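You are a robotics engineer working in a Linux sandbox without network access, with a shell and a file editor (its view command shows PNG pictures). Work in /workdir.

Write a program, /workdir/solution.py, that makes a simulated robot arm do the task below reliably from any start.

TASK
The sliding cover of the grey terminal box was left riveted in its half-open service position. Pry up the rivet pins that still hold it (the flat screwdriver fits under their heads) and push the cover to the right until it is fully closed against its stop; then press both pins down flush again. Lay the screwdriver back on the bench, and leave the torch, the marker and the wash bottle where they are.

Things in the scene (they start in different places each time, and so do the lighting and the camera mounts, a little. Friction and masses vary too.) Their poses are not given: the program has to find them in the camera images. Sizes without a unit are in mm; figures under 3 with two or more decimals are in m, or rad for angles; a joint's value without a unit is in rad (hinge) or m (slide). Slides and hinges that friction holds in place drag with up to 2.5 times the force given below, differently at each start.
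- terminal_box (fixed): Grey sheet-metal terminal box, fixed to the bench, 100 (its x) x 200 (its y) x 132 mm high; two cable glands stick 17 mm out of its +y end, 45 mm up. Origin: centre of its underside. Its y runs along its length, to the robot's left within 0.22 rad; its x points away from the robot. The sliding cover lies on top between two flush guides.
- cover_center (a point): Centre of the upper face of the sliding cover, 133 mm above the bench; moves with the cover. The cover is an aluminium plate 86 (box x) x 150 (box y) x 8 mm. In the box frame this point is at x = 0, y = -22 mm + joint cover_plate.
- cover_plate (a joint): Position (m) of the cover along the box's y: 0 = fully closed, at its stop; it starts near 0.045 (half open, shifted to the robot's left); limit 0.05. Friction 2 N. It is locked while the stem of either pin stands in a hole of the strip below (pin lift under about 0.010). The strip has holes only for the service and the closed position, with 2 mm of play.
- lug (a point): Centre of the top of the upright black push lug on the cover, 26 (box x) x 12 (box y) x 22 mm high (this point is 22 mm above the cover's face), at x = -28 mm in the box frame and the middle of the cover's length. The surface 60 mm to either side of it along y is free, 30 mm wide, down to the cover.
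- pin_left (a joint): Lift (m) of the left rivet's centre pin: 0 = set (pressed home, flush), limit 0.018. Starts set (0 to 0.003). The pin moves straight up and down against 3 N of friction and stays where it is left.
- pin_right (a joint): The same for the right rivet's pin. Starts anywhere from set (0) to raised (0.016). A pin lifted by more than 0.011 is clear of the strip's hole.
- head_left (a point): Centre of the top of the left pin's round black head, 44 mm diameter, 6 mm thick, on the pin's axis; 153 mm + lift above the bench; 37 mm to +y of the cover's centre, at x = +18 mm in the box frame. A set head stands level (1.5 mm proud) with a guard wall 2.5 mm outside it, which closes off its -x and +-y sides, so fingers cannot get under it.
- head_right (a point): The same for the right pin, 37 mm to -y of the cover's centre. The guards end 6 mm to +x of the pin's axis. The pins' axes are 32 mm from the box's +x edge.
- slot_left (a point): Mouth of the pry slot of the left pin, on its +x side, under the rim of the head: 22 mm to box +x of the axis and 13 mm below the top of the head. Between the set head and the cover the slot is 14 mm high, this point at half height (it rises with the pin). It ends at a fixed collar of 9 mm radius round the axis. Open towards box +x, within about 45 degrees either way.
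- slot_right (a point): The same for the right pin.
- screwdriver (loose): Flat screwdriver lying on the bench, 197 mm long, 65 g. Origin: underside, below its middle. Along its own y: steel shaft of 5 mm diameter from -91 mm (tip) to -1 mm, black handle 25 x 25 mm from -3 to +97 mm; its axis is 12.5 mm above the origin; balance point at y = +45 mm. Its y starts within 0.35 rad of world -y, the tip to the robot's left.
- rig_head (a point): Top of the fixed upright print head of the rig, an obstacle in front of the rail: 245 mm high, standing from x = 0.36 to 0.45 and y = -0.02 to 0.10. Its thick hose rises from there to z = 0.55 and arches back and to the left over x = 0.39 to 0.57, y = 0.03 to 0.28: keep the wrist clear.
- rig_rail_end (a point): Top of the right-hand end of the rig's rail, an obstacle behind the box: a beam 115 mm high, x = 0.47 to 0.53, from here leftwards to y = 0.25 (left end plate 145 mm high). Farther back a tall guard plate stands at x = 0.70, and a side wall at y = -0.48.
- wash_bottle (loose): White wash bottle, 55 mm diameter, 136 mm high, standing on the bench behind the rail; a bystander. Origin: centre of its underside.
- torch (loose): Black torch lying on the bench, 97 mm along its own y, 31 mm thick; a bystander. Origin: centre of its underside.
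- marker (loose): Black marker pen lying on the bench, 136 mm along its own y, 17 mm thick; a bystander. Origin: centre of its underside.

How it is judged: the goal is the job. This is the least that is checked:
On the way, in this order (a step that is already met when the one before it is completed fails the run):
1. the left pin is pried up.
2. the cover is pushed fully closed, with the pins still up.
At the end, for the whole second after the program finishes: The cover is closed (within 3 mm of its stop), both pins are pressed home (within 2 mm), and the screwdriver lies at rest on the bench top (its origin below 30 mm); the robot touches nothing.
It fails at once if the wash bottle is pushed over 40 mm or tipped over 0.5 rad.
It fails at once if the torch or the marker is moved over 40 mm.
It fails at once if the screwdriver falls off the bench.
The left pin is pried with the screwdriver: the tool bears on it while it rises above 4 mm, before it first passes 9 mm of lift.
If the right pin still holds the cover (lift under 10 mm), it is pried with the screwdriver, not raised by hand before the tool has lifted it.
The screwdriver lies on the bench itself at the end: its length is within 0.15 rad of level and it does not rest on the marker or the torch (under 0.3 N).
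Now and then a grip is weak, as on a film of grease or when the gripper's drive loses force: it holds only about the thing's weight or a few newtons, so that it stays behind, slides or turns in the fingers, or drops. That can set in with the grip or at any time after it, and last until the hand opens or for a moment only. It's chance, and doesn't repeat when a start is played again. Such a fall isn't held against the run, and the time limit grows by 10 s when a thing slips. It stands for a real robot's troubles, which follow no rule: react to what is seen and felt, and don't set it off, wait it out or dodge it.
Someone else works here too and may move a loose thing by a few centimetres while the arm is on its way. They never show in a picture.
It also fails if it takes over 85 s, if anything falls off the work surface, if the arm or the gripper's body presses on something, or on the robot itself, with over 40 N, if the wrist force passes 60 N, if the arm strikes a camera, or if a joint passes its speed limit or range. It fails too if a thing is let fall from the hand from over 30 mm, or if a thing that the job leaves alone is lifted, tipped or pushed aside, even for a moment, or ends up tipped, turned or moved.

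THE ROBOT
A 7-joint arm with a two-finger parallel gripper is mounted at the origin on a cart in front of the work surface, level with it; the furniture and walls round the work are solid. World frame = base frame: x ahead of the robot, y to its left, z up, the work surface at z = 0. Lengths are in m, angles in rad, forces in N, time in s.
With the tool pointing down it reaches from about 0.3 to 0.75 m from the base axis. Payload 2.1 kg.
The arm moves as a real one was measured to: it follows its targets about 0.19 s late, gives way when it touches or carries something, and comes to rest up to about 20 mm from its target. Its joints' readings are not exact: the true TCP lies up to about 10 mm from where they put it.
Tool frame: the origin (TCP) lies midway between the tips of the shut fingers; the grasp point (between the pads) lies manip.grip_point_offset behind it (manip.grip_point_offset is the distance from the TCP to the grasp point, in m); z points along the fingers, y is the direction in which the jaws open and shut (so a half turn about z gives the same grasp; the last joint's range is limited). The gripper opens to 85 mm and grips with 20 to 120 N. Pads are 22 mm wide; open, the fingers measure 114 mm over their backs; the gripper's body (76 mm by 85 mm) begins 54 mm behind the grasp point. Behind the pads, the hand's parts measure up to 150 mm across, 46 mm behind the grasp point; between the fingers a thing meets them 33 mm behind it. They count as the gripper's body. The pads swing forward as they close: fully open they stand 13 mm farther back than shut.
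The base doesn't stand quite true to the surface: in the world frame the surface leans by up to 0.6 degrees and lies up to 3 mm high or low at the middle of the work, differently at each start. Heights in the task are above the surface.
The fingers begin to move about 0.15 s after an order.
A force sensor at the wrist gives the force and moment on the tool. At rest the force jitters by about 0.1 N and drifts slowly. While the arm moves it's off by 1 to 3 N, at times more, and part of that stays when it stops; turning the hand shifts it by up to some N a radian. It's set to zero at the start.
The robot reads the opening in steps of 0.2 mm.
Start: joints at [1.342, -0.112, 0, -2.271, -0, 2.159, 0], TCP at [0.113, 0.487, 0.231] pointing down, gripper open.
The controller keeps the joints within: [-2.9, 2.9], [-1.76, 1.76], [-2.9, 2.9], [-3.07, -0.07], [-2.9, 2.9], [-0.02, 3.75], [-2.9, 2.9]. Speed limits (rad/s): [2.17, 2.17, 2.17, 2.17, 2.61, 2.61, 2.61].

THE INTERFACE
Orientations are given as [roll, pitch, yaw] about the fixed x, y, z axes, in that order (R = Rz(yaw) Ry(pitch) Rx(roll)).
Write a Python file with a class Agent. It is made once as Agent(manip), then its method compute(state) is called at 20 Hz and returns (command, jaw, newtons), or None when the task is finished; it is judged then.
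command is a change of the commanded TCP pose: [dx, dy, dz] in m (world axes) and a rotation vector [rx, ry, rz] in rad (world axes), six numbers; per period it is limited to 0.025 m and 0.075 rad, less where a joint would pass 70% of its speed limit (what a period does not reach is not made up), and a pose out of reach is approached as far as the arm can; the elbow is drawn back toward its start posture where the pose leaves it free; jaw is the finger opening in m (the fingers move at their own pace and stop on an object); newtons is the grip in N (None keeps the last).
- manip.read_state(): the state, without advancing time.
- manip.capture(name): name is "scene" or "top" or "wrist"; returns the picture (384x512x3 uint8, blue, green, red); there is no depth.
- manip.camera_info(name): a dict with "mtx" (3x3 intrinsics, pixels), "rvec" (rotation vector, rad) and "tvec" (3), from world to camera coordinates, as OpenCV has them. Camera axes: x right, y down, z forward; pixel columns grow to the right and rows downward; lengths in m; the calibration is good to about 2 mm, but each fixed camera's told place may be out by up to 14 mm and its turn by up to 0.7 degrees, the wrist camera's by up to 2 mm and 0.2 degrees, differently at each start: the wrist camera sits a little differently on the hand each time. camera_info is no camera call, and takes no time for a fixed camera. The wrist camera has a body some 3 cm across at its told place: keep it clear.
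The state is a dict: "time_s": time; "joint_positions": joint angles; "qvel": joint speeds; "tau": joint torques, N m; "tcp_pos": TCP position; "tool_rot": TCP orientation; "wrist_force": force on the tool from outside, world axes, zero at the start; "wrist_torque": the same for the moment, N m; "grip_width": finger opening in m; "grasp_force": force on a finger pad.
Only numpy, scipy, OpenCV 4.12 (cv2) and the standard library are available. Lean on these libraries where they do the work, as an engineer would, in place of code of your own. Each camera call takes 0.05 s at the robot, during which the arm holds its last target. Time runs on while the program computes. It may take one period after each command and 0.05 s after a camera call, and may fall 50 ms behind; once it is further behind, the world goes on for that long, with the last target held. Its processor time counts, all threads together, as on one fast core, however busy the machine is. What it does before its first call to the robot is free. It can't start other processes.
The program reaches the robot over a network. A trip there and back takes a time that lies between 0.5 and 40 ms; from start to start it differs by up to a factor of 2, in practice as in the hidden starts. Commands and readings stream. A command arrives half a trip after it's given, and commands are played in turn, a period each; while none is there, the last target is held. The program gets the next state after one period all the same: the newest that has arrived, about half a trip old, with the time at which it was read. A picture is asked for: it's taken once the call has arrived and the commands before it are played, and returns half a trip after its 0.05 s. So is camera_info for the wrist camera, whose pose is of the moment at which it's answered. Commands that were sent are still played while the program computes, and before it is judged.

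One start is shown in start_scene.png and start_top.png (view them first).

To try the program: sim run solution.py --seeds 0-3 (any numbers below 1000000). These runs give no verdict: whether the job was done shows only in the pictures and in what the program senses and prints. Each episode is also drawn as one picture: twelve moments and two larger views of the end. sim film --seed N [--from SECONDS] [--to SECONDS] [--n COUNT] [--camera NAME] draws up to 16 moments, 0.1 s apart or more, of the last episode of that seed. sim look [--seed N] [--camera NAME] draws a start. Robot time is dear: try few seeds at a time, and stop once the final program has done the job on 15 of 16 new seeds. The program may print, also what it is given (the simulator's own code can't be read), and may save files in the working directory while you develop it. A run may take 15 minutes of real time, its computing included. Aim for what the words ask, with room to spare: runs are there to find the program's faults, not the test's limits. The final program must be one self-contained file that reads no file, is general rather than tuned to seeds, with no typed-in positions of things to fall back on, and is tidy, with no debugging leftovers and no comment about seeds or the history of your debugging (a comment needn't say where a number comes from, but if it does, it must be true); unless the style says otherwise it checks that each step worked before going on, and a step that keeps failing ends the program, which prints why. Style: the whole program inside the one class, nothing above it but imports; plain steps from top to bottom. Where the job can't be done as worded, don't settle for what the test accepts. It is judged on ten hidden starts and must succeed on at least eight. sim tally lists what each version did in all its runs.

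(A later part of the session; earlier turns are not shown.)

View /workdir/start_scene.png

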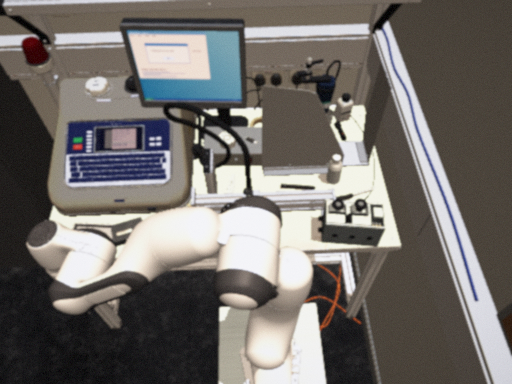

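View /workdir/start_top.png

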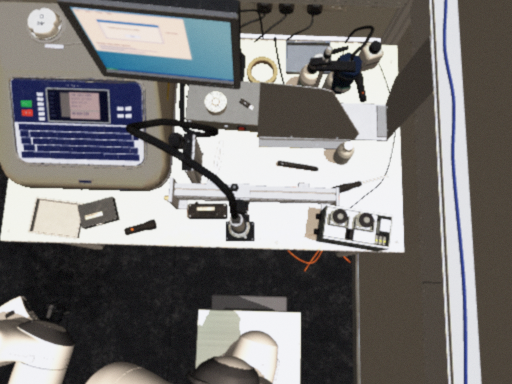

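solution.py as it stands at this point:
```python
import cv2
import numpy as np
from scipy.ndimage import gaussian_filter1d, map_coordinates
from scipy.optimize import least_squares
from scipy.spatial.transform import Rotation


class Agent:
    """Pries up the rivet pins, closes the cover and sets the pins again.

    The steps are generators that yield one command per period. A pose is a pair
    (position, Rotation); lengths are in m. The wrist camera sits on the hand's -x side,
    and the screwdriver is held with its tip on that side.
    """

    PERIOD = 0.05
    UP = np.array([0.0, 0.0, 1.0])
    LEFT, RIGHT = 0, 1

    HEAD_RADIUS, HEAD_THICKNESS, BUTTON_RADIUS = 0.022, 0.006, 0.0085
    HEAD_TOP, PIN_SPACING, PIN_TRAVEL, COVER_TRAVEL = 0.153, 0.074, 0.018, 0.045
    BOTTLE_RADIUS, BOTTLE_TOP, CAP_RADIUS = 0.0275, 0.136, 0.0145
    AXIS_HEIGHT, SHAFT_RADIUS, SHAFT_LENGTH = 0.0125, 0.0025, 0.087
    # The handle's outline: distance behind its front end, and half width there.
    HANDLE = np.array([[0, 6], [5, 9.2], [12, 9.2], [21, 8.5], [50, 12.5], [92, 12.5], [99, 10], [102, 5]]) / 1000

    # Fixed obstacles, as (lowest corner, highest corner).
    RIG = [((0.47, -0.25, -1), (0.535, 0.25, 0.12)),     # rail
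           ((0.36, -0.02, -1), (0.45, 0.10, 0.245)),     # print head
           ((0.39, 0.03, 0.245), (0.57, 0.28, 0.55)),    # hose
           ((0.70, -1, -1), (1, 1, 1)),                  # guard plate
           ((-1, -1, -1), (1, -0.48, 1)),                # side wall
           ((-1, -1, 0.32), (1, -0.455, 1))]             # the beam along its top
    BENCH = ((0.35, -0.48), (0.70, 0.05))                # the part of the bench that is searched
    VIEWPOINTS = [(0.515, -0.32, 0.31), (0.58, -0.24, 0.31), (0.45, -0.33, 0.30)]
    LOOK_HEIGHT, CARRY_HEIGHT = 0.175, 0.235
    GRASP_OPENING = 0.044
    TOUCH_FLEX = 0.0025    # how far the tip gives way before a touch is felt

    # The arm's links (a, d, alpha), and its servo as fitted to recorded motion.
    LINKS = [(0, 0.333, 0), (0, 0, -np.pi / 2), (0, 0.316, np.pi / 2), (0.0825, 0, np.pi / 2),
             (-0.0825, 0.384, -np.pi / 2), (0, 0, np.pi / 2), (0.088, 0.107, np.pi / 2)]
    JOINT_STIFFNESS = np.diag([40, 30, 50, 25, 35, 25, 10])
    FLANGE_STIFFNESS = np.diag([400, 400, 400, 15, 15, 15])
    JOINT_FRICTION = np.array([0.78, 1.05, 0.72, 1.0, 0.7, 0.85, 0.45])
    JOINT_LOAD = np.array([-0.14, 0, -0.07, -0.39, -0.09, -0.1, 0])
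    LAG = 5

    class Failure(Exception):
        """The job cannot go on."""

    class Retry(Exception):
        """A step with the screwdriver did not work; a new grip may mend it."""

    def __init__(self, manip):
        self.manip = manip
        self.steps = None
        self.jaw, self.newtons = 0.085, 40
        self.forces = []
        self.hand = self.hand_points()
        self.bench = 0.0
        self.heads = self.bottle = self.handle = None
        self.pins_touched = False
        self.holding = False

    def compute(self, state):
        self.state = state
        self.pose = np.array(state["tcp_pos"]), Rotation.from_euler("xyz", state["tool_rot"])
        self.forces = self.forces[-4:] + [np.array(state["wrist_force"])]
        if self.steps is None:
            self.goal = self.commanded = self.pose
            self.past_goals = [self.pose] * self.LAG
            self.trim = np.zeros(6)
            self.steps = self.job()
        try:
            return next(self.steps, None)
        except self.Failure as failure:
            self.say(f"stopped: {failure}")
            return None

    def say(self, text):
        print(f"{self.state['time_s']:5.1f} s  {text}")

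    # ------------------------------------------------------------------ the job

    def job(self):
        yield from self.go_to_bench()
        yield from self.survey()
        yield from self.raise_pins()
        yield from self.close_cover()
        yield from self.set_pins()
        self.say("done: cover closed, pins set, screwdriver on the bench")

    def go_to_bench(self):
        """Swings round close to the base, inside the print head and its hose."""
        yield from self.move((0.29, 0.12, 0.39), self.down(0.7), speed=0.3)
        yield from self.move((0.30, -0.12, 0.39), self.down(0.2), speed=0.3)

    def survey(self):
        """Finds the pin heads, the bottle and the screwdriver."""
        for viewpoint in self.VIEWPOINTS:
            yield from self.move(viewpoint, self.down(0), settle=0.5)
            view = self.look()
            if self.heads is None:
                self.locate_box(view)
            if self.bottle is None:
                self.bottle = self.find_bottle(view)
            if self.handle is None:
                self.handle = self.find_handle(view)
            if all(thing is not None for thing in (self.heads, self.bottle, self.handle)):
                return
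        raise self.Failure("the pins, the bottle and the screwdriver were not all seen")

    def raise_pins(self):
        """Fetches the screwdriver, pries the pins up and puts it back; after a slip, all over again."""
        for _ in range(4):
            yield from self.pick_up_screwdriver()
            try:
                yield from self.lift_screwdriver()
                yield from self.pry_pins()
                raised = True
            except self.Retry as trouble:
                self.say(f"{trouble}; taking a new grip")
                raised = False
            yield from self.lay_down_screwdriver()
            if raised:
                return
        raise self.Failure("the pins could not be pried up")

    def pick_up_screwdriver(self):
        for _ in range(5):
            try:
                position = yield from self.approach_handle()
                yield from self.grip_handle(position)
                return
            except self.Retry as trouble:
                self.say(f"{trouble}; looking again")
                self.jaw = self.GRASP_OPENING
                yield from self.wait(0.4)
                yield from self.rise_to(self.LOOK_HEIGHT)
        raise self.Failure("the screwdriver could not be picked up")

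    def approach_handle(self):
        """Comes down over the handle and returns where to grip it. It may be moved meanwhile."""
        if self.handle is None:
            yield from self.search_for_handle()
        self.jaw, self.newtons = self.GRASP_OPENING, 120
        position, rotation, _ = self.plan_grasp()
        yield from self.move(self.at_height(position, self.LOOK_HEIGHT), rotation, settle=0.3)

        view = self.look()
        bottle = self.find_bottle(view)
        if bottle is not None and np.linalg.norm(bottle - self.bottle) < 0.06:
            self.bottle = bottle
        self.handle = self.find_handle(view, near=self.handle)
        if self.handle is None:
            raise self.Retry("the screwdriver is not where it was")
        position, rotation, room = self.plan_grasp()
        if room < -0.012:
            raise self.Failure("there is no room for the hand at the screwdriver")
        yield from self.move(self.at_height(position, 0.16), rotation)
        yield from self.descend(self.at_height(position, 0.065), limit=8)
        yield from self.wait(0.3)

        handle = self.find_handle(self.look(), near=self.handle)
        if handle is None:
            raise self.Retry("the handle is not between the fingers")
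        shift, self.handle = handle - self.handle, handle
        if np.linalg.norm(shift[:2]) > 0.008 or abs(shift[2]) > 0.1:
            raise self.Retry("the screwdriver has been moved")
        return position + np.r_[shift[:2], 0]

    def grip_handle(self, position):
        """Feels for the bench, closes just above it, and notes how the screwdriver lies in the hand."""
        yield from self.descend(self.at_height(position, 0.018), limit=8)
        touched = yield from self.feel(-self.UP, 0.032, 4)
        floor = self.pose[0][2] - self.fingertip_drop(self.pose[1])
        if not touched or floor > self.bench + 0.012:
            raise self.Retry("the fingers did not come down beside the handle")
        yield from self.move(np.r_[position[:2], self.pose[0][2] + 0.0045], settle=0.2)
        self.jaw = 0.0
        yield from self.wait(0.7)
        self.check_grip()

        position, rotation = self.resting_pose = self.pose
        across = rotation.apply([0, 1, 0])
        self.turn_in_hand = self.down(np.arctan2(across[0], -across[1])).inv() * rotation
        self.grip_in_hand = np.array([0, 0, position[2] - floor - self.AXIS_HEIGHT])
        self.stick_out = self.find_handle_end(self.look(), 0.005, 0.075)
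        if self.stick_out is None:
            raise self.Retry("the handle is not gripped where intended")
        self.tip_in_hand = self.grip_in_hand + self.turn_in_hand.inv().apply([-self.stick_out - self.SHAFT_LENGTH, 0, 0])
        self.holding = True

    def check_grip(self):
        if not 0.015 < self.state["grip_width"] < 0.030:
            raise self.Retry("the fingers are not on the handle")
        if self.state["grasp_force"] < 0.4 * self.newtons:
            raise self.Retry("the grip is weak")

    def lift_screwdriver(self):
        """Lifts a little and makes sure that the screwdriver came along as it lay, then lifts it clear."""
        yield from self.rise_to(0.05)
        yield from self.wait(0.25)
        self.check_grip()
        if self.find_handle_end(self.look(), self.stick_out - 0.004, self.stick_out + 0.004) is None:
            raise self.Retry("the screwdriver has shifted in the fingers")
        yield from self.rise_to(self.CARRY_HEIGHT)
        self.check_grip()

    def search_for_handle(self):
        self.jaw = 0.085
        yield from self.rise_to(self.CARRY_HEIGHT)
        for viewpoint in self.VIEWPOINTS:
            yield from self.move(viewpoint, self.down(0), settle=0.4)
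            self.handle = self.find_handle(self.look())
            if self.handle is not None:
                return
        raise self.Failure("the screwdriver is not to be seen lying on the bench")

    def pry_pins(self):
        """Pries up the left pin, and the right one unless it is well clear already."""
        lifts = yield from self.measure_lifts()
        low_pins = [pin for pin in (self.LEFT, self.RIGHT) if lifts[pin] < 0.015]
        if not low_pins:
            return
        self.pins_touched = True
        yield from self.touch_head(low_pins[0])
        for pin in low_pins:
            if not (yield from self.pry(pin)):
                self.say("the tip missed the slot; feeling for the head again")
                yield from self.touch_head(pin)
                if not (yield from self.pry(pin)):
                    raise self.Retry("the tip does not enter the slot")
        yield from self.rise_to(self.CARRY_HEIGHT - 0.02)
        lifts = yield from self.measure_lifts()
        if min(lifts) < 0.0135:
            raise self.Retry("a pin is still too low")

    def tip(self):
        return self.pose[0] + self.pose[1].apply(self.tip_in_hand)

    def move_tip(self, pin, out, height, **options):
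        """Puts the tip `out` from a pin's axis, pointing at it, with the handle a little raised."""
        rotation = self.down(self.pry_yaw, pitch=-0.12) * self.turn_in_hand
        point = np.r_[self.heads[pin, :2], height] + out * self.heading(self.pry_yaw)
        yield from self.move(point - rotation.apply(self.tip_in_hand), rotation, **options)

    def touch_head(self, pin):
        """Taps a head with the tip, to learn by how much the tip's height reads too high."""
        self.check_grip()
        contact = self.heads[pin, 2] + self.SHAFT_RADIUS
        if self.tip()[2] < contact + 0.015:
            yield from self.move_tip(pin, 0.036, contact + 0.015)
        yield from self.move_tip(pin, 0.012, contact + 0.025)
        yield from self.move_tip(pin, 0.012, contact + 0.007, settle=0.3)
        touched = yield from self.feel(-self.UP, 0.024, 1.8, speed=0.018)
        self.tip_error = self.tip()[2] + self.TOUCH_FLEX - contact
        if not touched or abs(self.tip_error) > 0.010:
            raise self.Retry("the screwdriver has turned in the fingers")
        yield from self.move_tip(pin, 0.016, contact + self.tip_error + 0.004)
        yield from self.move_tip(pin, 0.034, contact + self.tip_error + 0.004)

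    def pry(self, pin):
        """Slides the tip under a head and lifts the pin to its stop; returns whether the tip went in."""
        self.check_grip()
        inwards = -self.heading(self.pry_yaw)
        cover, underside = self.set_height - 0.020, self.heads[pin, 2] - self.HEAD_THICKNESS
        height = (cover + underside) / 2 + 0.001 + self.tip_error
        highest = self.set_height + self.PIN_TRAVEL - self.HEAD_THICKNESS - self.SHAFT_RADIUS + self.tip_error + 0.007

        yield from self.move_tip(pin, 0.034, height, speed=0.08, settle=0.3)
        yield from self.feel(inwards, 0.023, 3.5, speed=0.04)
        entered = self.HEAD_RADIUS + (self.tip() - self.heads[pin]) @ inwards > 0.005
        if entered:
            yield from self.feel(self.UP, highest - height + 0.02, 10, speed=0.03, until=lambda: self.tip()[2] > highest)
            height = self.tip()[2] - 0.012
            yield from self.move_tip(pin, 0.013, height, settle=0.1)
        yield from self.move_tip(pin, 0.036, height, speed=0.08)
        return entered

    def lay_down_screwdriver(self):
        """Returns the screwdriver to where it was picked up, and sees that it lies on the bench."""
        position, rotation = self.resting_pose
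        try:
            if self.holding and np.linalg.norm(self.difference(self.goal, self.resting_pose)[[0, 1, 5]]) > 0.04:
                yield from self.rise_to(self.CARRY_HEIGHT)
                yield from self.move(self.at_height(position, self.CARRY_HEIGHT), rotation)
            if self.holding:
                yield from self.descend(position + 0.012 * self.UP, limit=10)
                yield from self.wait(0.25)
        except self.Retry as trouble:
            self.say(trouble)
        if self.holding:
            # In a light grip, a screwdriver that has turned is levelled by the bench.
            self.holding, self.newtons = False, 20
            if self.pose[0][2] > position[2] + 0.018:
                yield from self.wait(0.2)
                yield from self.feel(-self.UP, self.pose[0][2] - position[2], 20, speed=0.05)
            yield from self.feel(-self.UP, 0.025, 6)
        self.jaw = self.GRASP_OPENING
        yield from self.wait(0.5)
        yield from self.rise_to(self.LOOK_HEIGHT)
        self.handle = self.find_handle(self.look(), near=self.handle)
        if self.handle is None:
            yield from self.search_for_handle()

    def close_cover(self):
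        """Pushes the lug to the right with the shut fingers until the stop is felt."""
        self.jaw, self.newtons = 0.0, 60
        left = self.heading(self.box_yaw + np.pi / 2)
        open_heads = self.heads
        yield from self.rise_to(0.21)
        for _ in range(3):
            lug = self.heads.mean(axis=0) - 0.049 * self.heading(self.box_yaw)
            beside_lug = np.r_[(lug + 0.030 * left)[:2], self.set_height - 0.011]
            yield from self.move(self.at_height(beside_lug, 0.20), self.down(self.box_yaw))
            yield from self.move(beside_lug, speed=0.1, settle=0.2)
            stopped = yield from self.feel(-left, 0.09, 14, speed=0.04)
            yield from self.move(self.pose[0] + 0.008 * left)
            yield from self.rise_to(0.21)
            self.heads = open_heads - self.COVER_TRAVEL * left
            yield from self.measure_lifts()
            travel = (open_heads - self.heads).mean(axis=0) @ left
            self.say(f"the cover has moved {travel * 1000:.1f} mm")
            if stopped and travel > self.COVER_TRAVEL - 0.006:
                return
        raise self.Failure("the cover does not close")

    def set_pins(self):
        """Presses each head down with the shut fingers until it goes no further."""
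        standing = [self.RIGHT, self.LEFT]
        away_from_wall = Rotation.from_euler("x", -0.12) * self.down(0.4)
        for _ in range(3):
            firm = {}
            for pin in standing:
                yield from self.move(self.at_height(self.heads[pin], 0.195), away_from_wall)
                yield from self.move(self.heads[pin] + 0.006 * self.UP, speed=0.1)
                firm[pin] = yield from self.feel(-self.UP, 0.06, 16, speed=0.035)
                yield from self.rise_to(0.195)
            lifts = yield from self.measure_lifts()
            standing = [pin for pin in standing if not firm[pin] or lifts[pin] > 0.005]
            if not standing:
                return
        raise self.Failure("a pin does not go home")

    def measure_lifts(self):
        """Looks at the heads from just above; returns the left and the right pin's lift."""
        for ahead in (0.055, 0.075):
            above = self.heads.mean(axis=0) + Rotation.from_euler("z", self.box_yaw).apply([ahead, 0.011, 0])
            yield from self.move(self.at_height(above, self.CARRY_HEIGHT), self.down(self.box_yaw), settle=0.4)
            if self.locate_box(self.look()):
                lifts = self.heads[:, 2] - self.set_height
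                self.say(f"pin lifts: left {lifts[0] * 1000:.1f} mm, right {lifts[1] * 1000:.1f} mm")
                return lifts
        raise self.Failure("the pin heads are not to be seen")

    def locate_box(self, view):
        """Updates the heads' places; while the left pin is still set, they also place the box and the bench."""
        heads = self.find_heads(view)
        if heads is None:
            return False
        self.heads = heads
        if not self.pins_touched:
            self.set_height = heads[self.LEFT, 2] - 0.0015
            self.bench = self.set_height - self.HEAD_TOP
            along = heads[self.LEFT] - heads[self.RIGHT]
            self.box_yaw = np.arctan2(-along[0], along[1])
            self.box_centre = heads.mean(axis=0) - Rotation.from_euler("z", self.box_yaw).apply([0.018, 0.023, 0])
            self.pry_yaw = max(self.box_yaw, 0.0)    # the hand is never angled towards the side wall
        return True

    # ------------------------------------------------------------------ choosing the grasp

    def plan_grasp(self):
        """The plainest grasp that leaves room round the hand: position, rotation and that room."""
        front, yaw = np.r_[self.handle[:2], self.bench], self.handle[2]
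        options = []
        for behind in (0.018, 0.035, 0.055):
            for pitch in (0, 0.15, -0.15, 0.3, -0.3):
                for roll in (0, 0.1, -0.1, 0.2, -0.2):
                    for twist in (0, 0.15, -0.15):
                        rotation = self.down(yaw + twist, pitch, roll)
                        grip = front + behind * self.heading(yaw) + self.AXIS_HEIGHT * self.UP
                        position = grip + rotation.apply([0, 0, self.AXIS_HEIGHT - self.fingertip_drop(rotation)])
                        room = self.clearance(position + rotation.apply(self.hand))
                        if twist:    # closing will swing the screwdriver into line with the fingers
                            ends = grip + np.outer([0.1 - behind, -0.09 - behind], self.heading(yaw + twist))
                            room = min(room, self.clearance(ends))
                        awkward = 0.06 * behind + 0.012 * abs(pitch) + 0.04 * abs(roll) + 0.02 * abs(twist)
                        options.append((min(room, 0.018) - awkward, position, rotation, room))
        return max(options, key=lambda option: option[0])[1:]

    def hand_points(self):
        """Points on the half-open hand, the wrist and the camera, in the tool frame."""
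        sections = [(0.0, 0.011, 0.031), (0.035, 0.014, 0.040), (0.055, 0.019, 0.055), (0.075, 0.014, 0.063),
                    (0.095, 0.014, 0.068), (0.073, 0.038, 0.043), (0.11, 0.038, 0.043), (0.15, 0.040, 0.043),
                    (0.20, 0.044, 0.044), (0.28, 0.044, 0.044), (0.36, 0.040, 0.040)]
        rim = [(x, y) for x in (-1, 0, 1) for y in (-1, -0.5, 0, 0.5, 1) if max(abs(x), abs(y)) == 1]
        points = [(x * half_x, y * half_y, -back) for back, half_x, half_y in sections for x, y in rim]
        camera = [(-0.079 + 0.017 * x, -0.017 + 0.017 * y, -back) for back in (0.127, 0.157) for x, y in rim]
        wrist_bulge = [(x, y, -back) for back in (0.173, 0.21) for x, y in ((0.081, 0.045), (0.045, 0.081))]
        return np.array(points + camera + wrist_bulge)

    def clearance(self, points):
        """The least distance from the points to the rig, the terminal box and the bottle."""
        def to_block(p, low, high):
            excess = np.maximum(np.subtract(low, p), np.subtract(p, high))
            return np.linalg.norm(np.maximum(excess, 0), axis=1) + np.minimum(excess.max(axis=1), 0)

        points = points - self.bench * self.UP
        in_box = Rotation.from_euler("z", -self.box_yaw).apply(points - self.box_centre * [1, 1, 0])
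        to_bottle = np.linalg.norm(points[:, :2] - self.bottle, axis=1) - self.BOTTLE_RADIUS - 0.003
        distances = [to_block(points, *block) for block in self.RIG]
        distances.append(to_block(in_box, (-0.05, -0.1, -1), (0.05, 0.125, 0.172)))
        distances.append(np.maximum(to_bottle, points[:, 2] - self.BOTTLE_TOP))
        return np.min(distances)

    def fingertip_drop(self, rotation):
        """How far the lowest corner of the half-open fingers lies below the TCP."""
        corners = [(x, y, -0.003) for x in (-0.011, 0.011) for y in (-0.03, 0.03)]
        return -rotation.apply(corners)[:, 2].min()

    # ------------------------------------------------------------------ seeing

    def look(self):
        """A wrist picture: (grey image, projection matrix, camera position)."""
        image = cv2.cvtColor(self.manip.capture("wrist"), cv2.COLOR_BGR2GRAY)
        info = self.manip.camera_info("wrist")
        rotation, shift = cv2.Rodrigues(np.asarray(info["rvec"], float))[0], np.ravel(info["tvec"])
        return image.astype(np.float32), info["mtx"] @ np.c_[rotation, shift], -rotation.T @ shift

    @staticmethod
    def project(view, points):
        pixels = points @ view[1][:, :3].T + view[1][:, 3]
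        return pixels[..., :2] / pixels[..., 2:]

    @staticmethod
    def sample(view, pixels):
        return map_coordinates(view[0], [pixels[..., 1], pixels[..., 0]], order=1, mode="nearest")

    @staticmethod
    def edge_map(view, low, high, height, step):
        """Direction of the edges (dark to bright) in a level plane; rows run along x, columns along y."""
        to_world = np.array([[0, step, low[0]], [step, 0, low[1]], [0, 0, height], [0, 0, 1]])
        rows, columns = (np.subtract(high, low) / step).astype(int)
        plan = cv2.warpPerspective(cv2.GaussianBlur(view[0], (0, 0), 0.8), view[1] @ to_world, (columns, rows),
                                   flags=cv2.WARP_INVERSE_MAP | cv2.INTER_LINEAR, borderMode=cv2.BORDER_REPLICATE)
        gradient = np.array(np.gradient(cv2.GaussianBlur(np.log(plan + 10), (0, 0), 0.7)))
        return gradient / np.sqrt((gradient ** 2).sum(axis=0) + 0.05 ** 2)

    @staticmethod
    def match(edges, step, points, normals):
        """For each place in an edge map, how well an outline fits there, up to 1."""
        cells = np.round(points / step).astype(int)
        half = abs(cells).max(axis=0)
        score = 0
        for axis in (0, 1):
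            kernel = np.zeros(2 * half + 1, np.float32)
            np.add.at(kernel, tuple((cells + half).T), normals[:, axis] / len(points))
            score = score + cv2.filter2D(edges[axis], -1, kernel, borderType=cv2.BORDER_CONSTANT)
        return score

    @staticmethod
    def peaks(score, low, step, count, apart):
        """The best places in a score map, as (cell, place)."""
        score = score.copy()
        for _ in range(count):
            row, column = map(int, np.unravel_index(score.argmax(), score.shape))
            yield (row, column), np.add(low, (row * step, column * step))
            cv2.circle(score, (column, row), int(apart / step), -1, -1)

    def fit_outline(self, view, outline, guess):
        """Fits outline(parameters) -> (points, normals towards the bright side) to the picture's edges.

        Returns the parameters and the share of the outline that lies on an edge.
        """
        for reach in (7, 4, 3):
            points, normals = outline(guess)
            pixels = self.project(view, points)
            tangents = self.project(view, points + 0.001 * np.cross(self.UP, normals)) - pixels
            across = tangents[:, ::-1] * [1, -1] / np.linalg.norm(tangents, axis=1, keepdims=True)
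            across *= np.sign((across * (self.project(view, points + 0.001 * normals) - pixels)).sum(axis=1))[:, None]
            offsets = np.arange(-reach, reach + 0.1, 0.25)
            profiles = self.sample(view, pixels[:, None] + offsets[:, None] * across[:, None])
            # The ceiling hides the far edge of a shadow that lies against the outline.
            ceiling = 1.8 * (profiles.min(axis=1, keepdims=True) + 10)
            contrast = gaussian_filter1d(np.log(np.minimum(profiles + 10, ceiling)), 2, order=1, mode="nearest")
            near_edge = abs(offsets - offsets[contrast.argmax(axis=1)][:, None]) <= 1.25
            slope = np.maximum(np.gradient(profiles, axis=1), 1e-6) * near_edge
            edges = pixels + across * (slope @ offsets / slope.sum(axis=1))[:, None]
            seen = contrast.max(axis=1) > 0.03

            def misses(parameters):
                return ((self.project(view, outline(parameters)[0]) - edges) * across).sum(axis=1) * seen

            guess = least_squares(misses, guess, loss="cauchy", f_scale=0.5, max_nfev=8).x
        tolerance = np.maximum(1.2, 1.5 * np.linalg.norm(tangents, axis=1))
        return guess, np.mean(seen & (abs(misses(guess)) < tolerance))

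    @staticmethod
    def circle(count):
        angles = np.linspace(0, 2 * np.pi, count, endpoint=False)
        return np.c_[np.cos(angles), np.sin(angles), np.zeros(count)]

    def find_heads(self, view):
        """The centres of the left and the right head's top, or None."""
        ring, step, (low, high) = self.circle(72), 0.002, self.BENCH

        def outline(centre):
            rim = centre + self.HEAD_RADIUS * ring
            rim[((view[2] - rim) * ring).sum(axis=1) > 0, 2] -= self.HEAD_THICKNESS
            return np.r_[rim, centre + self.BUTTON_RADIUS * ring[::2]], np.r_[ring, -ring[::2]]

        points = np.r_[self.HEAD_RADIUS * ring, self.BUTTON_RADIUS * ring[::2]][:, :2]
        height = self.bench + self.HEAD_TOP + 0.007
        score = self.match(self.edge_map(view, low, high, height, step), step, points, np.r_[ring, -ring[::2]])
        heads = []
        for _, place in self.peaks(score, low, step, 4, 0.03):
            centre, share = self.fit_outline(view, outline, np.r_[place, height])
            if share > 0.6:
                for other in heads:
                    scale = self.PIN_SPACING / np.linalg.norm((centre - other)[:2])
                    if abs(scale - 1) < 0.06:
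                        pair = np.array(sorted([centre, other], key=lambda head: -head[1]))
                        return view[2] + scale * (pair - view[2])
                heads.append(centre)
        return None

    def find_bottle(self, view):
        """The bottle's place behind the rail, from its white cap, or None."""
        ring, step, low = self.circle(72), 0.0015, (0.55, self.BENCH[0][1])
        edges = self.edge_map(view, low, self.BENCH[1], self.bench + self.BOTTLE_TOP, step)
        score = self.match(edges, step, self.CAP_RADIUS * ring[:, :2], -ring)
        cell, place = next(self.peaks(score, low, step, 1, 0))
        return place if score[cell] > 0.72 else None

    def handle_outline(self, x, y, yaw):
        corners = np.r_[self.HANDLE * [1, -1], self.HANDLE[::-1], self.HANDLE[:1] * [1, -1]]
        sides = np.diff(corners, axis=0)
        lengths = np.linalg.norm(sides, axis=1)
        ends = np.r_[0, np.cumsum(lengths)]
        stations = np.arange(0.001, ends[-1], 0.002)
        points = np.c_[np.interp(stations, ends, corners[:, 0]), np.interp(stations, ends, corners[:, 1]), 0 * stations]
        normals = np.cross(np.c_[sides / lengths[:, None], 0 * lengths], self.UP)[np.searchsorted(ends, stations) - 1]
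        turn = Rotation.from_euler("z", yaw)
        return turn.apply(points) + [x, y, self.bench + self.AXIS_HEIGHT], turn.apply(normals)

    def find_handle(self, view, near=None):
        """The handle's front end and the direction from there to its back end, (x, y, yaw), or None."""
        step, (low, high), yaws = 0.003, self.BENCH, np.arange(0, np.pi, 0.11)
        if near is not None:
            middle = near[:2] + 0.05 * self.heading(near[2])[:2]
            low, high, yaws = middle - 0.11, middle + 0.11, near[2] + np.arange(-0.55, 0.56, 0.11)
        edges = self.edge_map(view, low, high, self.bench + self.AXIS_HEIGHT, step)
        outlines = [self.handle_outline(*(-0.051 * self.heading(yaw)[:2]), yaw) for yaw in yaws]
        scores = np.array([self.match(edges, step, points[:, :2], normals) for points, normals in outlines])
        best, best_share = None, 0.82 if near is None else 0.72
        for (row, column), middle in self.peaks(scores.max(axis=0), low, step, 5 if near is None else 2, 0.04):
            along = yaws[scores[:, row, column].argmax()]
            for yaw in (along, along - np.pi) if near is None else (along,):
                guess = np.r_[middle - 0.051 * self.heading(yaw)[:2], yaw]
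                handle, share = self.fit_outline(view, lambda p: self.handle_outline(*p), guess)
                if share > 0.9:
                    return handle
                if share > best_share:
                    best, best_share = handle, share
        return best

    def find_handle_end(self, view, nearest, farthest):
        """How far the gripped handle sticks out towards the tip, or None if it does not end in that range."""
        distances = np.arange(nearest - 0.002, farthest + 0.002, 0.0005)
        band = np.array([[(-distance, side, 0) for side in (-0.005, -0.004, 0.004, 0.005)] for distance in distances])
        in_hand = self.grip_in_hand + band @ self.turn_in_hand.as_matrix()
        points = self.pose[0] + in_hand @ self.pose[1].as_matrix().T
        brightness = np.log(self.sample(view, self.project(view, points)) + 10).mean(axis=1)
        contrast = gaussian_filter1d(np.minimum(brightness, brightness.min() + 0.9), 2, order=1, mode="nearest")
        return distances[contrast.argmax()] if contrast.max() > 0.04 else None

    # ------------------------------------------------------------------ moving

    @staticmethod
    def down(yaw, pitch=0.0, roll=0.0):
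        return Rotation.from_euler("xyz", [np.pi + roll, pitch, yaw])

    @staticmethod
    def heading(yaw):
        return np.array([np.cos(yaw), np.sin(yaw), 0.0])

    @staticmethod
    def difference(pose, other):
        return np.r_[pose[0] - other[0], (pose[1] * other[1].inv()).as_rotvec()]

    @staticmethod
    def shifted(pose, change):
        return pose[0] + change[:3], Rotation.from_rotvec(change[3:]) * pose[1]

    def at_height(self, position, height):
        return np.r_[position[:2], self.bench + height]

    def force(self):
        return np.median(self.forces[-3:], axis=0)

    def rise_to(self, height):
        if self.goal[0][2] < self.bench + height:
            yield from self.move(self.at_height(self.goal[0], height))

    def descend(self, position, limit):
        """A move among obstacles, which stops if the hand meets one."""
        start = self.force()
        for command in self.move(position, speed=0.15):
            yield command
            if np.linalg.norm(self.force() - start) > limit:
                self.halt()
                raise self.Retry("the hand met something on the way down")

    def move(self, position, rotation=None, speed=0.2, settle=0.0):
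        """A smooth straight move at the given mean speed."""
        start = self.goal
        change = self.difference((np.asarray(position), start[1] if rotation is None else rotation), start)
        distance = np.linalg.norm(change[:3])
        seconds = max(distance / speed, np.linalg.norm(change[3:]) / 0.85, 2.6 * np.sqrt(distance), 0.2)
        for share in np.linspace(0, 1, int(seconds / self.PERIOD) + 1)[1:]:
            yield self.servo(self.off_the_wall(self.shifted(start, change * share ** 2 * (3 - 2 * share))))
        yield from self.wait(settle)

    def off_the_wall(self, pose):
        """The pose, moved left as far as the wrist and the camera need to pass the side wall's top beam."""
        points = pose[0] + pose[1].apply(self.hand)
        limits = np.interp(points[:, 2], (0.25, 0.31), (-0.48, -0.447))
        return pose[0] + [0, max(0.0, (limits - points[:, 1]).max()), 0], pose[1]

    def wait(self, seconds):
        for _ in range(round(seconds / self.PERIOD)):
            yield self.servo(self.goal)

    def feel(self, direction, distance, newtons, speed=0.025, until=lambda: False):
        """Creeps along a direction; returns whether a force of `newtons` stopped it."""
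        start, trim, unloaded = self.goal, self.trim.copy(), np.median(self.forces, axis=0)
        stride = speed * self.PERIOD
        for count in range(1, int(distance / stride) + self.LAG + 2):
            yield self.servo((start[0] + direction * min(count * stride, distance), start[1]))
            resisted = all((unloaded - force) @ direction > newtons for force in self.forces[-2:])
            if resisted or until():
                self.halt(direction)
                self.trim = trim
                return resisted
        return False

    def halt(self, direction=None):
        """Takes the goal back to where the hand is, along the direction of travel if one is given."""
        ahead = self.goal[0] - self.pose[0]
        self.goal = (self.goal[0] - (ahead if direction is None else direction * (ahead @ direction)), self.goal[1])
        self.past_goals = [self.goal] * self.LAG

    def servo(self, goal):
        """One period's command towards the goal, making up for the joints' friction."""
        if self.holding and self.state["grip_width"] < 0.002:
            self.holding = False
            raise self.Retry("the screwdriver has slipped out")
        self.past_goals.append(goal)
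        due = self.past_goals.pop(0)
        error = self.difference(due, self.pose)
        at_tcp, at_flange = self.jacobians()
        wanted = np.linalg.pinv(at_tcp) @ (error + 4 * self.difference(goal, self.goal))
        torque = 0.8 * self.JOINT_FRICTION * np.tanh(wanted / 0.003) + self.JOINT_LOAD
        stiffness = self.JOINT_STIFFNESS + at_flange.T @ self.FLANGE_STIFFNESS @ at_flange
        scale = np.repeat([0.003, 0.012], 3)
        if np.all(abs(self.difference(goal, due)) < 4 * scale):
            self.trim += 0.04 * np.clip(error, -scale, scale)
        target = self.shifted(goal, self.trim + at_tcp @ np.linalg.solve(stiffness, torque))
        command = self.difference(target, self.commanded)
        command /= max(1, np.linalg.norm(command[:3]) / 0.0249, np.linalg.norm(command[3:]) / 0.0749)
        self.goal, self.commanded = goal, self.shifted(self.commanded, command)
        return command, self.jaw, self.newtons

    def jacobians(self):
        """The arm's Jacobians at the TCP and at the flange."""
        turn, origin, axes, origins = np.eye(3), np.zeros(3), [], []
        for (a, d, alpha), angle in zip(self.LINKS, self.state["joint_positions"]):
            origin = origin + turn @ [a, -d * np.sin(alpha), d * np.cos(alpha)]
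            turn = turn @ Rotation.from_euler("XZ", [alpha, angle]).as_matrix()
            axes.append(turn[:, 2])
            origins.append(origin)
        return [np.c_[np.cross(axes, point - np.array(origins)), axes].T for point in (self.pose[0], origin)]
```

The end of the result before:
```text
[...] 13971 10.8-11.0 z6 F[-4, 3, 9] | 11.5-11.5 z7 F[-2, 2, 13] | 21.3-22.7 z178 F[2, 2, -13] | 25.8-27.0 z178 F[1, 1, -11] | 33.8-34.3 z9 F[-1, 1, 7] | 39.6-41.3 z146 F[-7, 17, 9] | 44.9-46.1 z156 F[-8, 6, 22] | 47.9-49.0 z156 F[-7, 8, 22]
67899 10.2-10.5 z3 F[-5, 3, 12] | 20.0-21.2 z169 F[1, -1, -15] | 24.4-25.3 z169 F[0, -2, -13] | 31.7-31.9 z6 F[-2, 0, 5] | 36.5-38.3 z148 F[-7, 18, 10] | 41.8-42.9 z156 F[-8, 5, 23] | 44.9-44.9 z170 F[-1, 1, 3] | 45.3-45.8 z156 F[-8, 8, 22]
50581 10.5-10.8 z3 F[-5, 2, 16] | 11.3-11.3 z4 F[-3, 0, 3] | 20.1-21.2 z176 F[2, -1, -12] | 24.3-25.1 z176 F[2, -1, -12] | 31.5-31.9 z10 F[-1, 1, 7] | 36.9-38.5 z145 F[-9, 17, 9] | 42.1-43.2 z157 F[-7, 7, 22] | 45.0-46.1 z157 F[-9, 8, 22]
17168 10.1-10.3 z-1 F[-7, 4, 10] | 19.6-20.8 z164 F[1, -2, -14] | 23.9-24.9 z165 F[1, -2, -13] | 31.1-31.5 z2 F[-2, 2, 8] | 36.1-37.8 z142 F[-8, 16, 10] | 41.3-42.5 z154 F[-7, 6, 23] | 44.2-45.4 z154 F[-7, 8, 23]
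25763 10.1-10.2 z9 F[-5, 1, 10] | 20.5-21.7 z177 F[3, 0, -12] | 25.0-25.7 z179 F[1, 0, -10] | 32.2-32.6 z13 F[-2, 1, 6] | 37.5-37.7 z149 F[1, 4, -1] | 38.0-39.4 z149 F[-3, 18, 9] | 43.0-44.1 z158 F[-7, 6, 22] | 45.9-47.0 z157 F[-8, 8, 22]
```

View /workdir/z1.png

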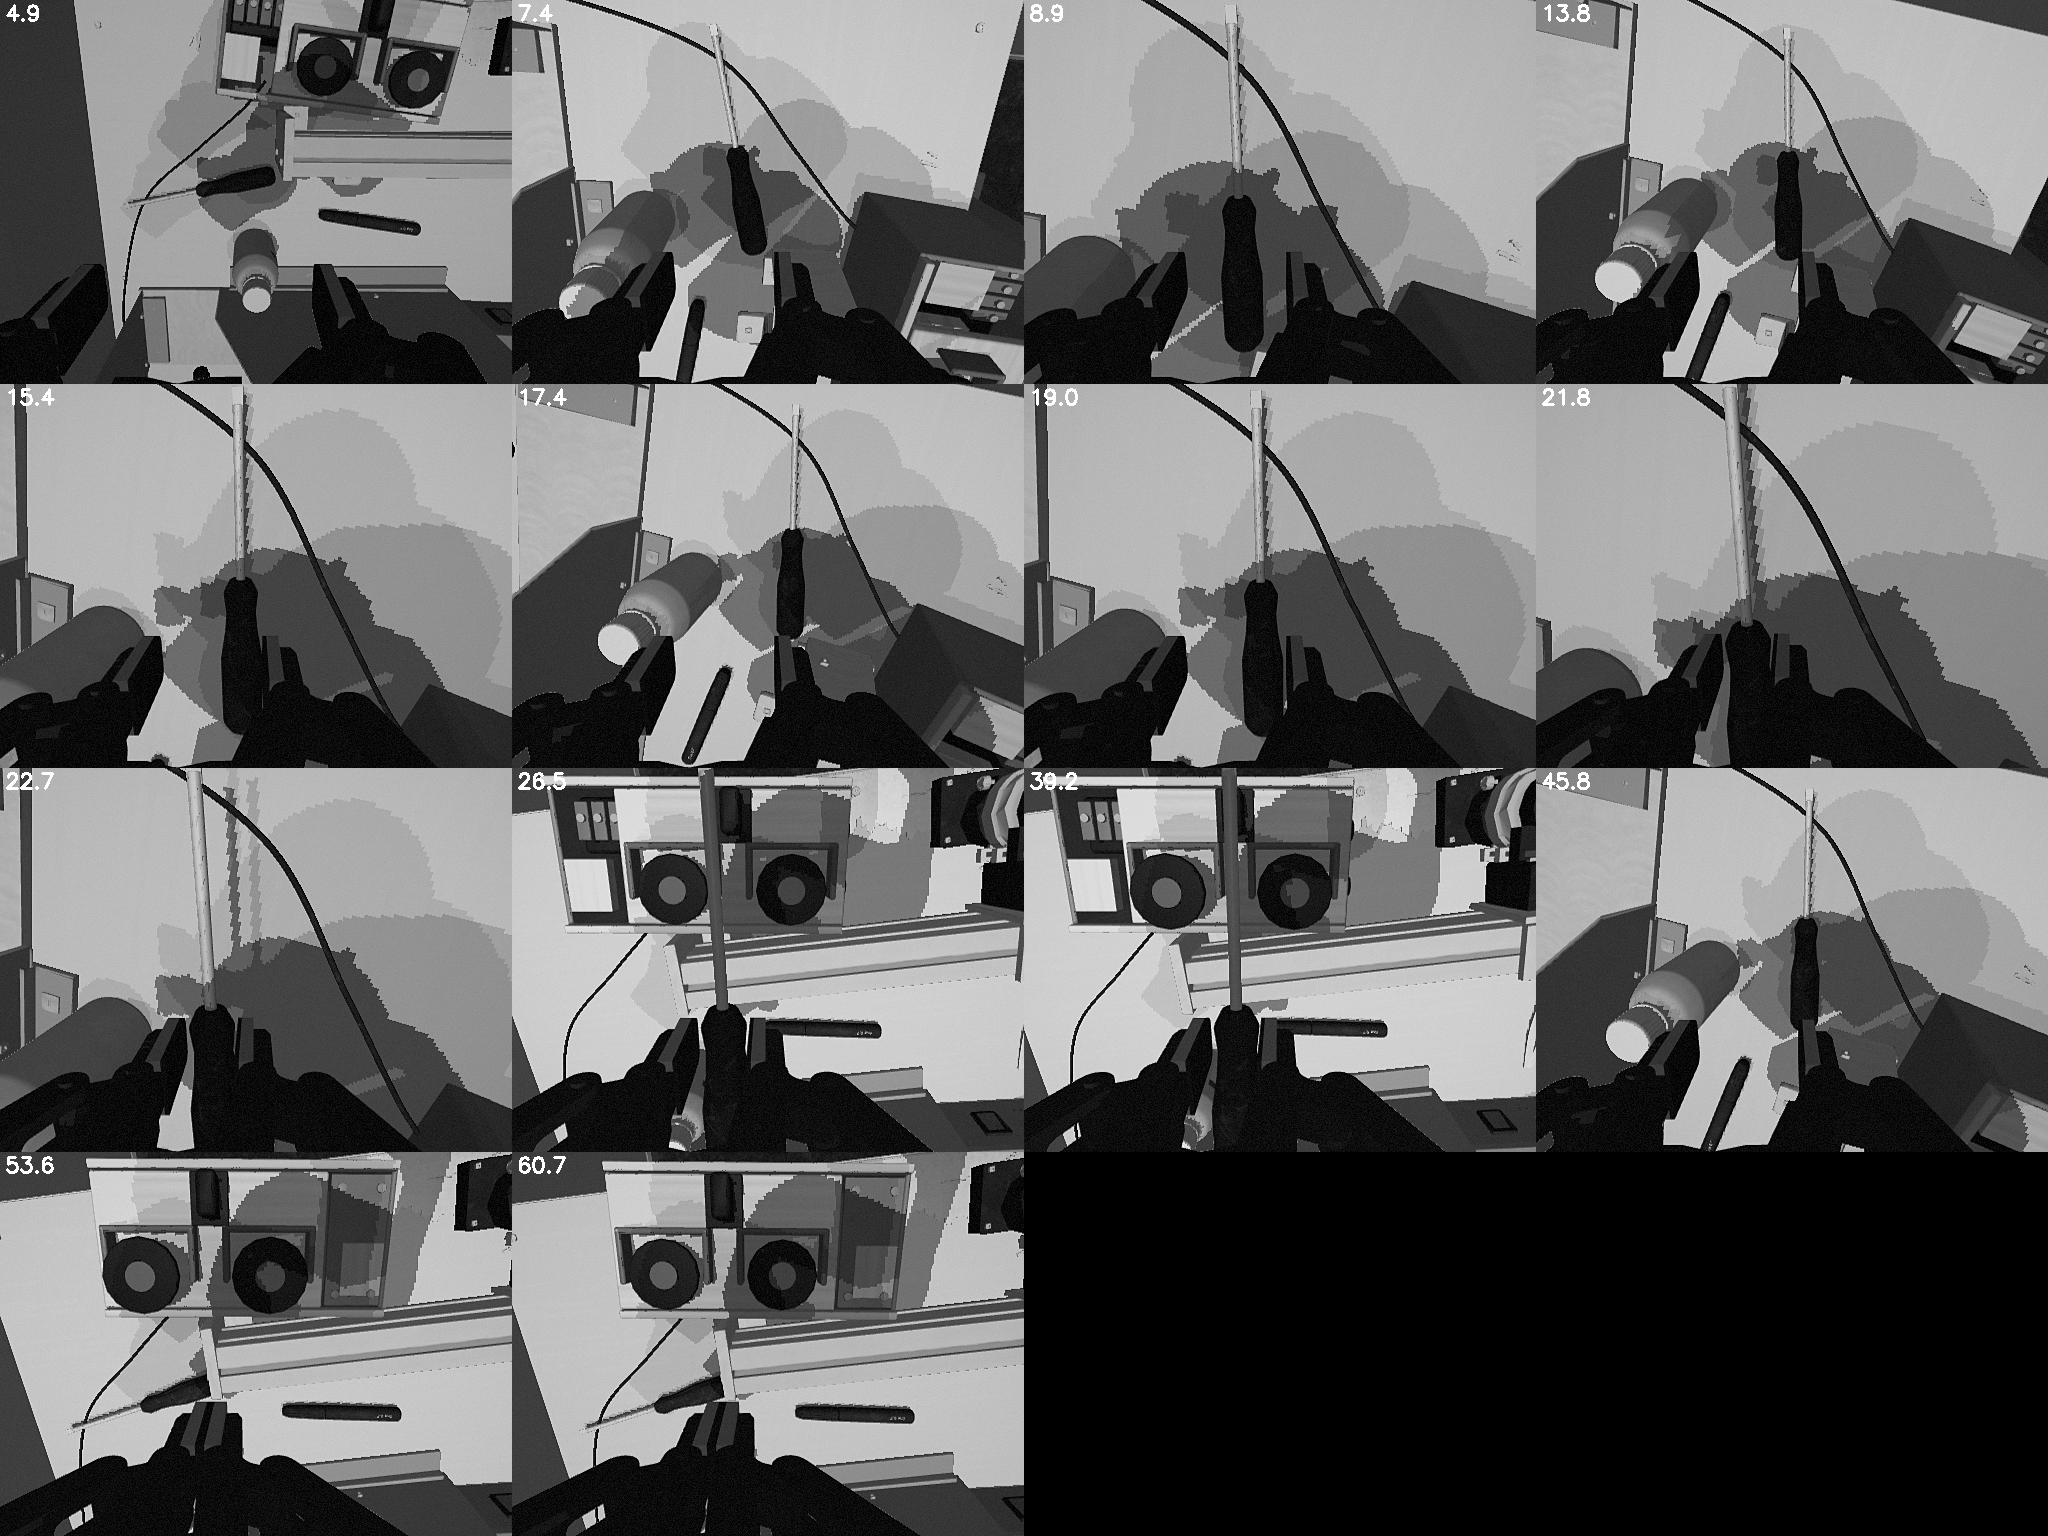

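```bash
cd /workdir; cat > dev/p3.py <<'E'
import pickle,glob,numpy as np,sys
sys.path.insert(0,'/workdir')
from solution import Agent
class A(Agent):
    def fit_outline(s,*a):
        r=super().fit_outline(*a); s.r.append(r); return r
for f in sorted(glob.glob('data/r_*')+glob.glob('data/old/r_*')):
    log,pics,said=pickle.load(open(f,'rb')); a=A(None); a.r=[]; o=[]
    v=(pics[0][1].astype(np.float32),*pics[0][2:]); a.locate_box(v); hs=[round(r[1],2) for r in a.r]; a.r=[]; h=a.find_handle(v); o.append(f"heads {hs} survey {[round(float(r[1]),2) for r in a.r]}".replace('np.float64',''))
    if h is None: print(f,o); continue
    T=np.array([l[0]['time_s'] for l in log])
    for t,im,P,C in pics[1:]:
        st=log[np.searchsorted(T,t)][0]
        if .04<st['grip_width']<.05:
            a.r=[]; n=a.find_handle((im.astype(np.float32),P,C),near=h); h=h if n is None else n
            o.append(('H' if C[2]>.27 else 'L')+'/'.join(f"{r[1]:.2f}" for r in a.r))
    print(f[-10:],*o)
E
OMP_NUM_THREADS=1 python3 dev/p3.py
```

```text
r_1295.pkl heads [(0.99), (0.97)] survey [0.99] H0.99 L0.93 H0.87/0.47
data/old/r_1313.pkl ['heads [(0.92), (0.94)] survey [0.79, 0.49, 0.55, 0.58, 0.51, 0.57, 0.57, 0.47, 0.35, 0.44]']
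_20815.pkl heads [(0.97), (0.97)] survey [1.0] H0.92 L0.87/0.47 H0.90/0.47
r_2556.pkl heads [(0.98), (0.96)] survey [0.99] H0.98 L0.91 H0.93
_31013.pkl heads [(1.0), (1.0)] survey [1.0] H1.00 L0.88/0.45 H0.89/0.45
_42133.pkl heads [(0.9), (0.94)] survey [0.92] H0.98 L0.86/0.51 H0.87/0.85
_42446.pkl heads [(0.95), (1.0)] survey [0.88, 0.58, 0.52, 0.55, 0.5, 0.58, 0.5, 0.31, 0.37, 0.38] H1.00 L0.99 H0.86/0.46
_48915.pkl heads [(0.93), (0.96)] survey [0.91] H0.98 L0.87/0.49 H0.86/0.35
r_5437.pkl heads [(0.95), (0.91)] survey [0.99] H0.98 L0.91 H0.93
_68110.pkl heads [(0.95), (1.0)] survey [1.0] H0.88/0.31 L0.89/0.43 H0.88/0.37
/r_748.pkl heads [(0.94), (0.92)] survey [0.94] H0.97 L0.92 H0.85/0.60 H0.95 L0.90/0.48 H0.84/0.52 H0.95 L0.89/0.49 H0.86/0.58
r_8696.pkl heads [(0.94), (0.96)] survey [0.99] H1.00 L0.91 H0.82/0.46
_13971.pkl heads [(0.96), (0.94)] survey [0.95] H0.97 L0.89/0.49 H0.86/0.48
_17168.pkl heads [(0.99), (0.98)] survey [0.99] H0.97 L0.88/0.50 H0.86/0.51
_25763.pkl heads [(0.98), (0.94)] survey [0.99] H0.97 L0.94 H0.85/0.43
_50581.pkl heads [(0.96), (0.98)] survey [0.95] H0.98 L0.91 H0.86/0.48
_67899.pkl heads [(0.98), (1.0)] survey [1.0] H1.00 L0.97 H0.90/0.49
/r_748.pkl heads [(0.94), (0.92)] survey [0.94] H0.92 L0.96 H0.96 L0.64/0.64 H0.87/0.52 L0.88/0.47 H0.82/0.51
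```

```bash
cd /workdir; python3 - <<'E'
s=open('solution.py').read()
def rep(a,b):
    global s
    assert a in s,a
    s=s.replace(a,b)
a=s.index("        best, best_share = None, 0.82"); b=s.index("    def find_handle_end")
s=s[:a]+'''        guesses = [] if near is None else [near]
        for (row, column), middle in self.peaks(scores.max(axis=0), low, step, 5 if near is None else 2, 0.04):
            along = yaws[scores[:, row, column].argmax()]
            for yaw in (along, along - np.pi) if near is None else (along,):
                guesses.append(np.r_[middle - 0.051 * self.heading(yaw)[:2], yaw])
        # The marker and the rail fit less well than this.
        best, best_share = None, 0.82 if near is None else 0.72
        for guess in guesses:
            handle, share = self.fit_outline(view, lambda place: self.handle_outline(*place), guess)
            if share > 0.85:
                return handle
            if share > best_share:
                best, best_share = handle, share
        return best

'''+s[b:]
rep("min(room, 0.018)","min(room, 0.015)")
rep("self.pose[0][2] + 0.0045], settle=0.2)","self.pose[0][2] + 0.0055], settle=0.25)")
rep("""            yield from self.move_tip(pin, 0.013, height, settle=0.1)
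""","""            yield from self.move_tip(pin, 0.013, height, settle=0.1)
            self.tip_error += 0.001    # the load bends the tip down a little in the grip
""")
open('solution.py','w').write(s)
E
OMP_NUM_THREADS=1 python3 dev/p3.py | tail -2
for v in "loose 0.0256 0.6 z" "drop 0.04 0.4 z" "dropbox 0.028 1.0 box"; do set -- $v
cat solution.py dev/wrap.txt > dev/inj_$1.py; cat >> dev/inj_$1.py <<E

_B2=Agent
class Agent(_B2):
    t0=None
    def compute(s,st):
        r=super().compute(st)
        if r is None: return r
        if s.t0 is None and s.holding and (st['tcp_pos'][2]>(0.10 if '$1'=='loose' else 0.02) if '$4'=='z' else s.pins_touched and st['tcp_pos'][2]<0.16): s.t0=st['time_s']; s.say('INJECT')
        if s.t0 is not None and st['time_s']<s.t0+$3: return r[0],$2,r[2]
        return r
E
done
sim run dev/inj_loose.py --seeds 13; sim run dev/inj_drop.py --seeds 14; sim run dev/inj_dropbox.py --seeds 17
```

```text
_67899.pkl heads [(0.98), (1.0)] survey [1.0] H0.01/1.00 L0.96 H0.90
/r_748.pkl heads [(0.94), (0.92)] survey [0.94] H0.93 L0.93 H0.96 L0.94 H0.86 L0.93 H0.83/0.83/0.50
seed 13: ran (73.4 s, 0.78 s of it while the program computed)
  peaks (forces smoothed over 0.04 s; joint_speed as a share of its limit): {'wrist_N': 8.54, 'joint_speed': 0.56}; upsets: ['screwdriver was moved 32 mm at 5.9 s']
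  printed:
     11.8 s    handle [ 0.55  -0.387  1.217] bottle [ 0.637 -0.292] rpy [3.14 0.   1.22] room 20 out 18.0 w 22.7
     13.4 s  INJECT
     13.8 s  the grip is weak; taking a new grip
     14.3 s  the screwdriver has slipped out
     23.4 s    handle [ 0.499 -0.36   0.344] bottle [ 0.637 -0.292] rpy [-3.04  0.    0.34] room 15 out 21.5 w 22.5
     26.8 s  pin lifts: left 1.5 mm, right 7.8 mm
     29.6 s  the screwdriver has turned in the fingers; taking a new grip
     41.1 s    handle [ 0.497 -0.362  0.375] bottle [ 0.637 -0.292] rpy [3.14 0.   0.52] room 16 out 32.0 w 24.0
     44.6 s  pin lifts: left 1.6 mm, right 7.7 mm
     47.7 s  the screwdriver has turned in the fingers; taking a new grip
     59.2 s    handle [ 0.5   -0.364  0.387] bottle [ 0.637 -0.292] rpy [3.14 0.   0.39] room 12 out 37.0 w 23.1
     62.7 s  pin lifts: left 1.7 mm, right 7.9 mm
     65.8 s  the screwdriver has turned in the fingers; taking a new grip
     71.9 s  stopped: the pins could not be pried up
    log 48507
seed 13 drawn, picture: /workdir/pics/film_27_13.png
1 run
seed 14: ran (59.93 s, 0.38 s of it while the program computed)
  peaks (forces smoothed over 0.04 s; joint_speed as a share of its limit): {'wrist_N': 24.4, 'joint_speed': 0.57}
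  printed:
     11.9 s    handle [ 0.57  -0.372  1.747] bottle [ 0.64  -0.294] rpy [2.94 0.   1.75] room 16 out 17.0 w 23.3
     12.5 s  INJECT
     12.8 s  the fingers are not on the handle; taking a new grip
     13.3 s  the screwdriver has slipped out
     20.0 s    handle [ 0.584 -0.376  1.866] bottle [ 0.64  -0.294] rpy [2.94 0.   1.72] room 14 out 15.5 w 24.4
     24.7 s  pin lifts: left 1.5 mm, right 10.8 mm
     27.6 s  tip error -0.0024
     37.0 s  pin lifts: left 18.4 mm, right 18.3 mm
     51.4 s  pin lifts: left 18.9 mm, right 19.1 mm
     51.4 s  the cover has moved 45.6 mm
     58.5 s  pin lifts: left 0.1 mm, right 0.6 mm
     58.5 s  done: cover closed, pins set, screwdriver on the bench
    log 6805
seed 14 drawn, picture: /workdir/pics/film_28_14.png
1 run
seed 17: ran (27.01 s, 0.96 s of it while the program computed)
  peaks (forces smoothed over 0.04 s; joint_speed as a share of its limit): {'wrist_N': 7.47, 'joint_speed': 0.52}
  printed:
     11.9 s    handle [ 0.552 -0.377  1.599] bottle [ 0.655 -0.302] rpy [3.14 0.   1.6 ] room 24 out 17.5 w 22.7
     16.4 s  pin lifts: left 1.5 mm, right 9.9 mm
     18.6 s  INJECT
     19.2 s  tip error -0.0011
     19.2 s  the grip is weak; taking a new grip
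     20.0 s  the screwdriver has slipped out
     25.4 s  stopped: the screwdriver is not to be seen lying on the bench
    log 60884
seed 17 drawn, picture: /workdir/pics/film_29_17.png
1 run
```

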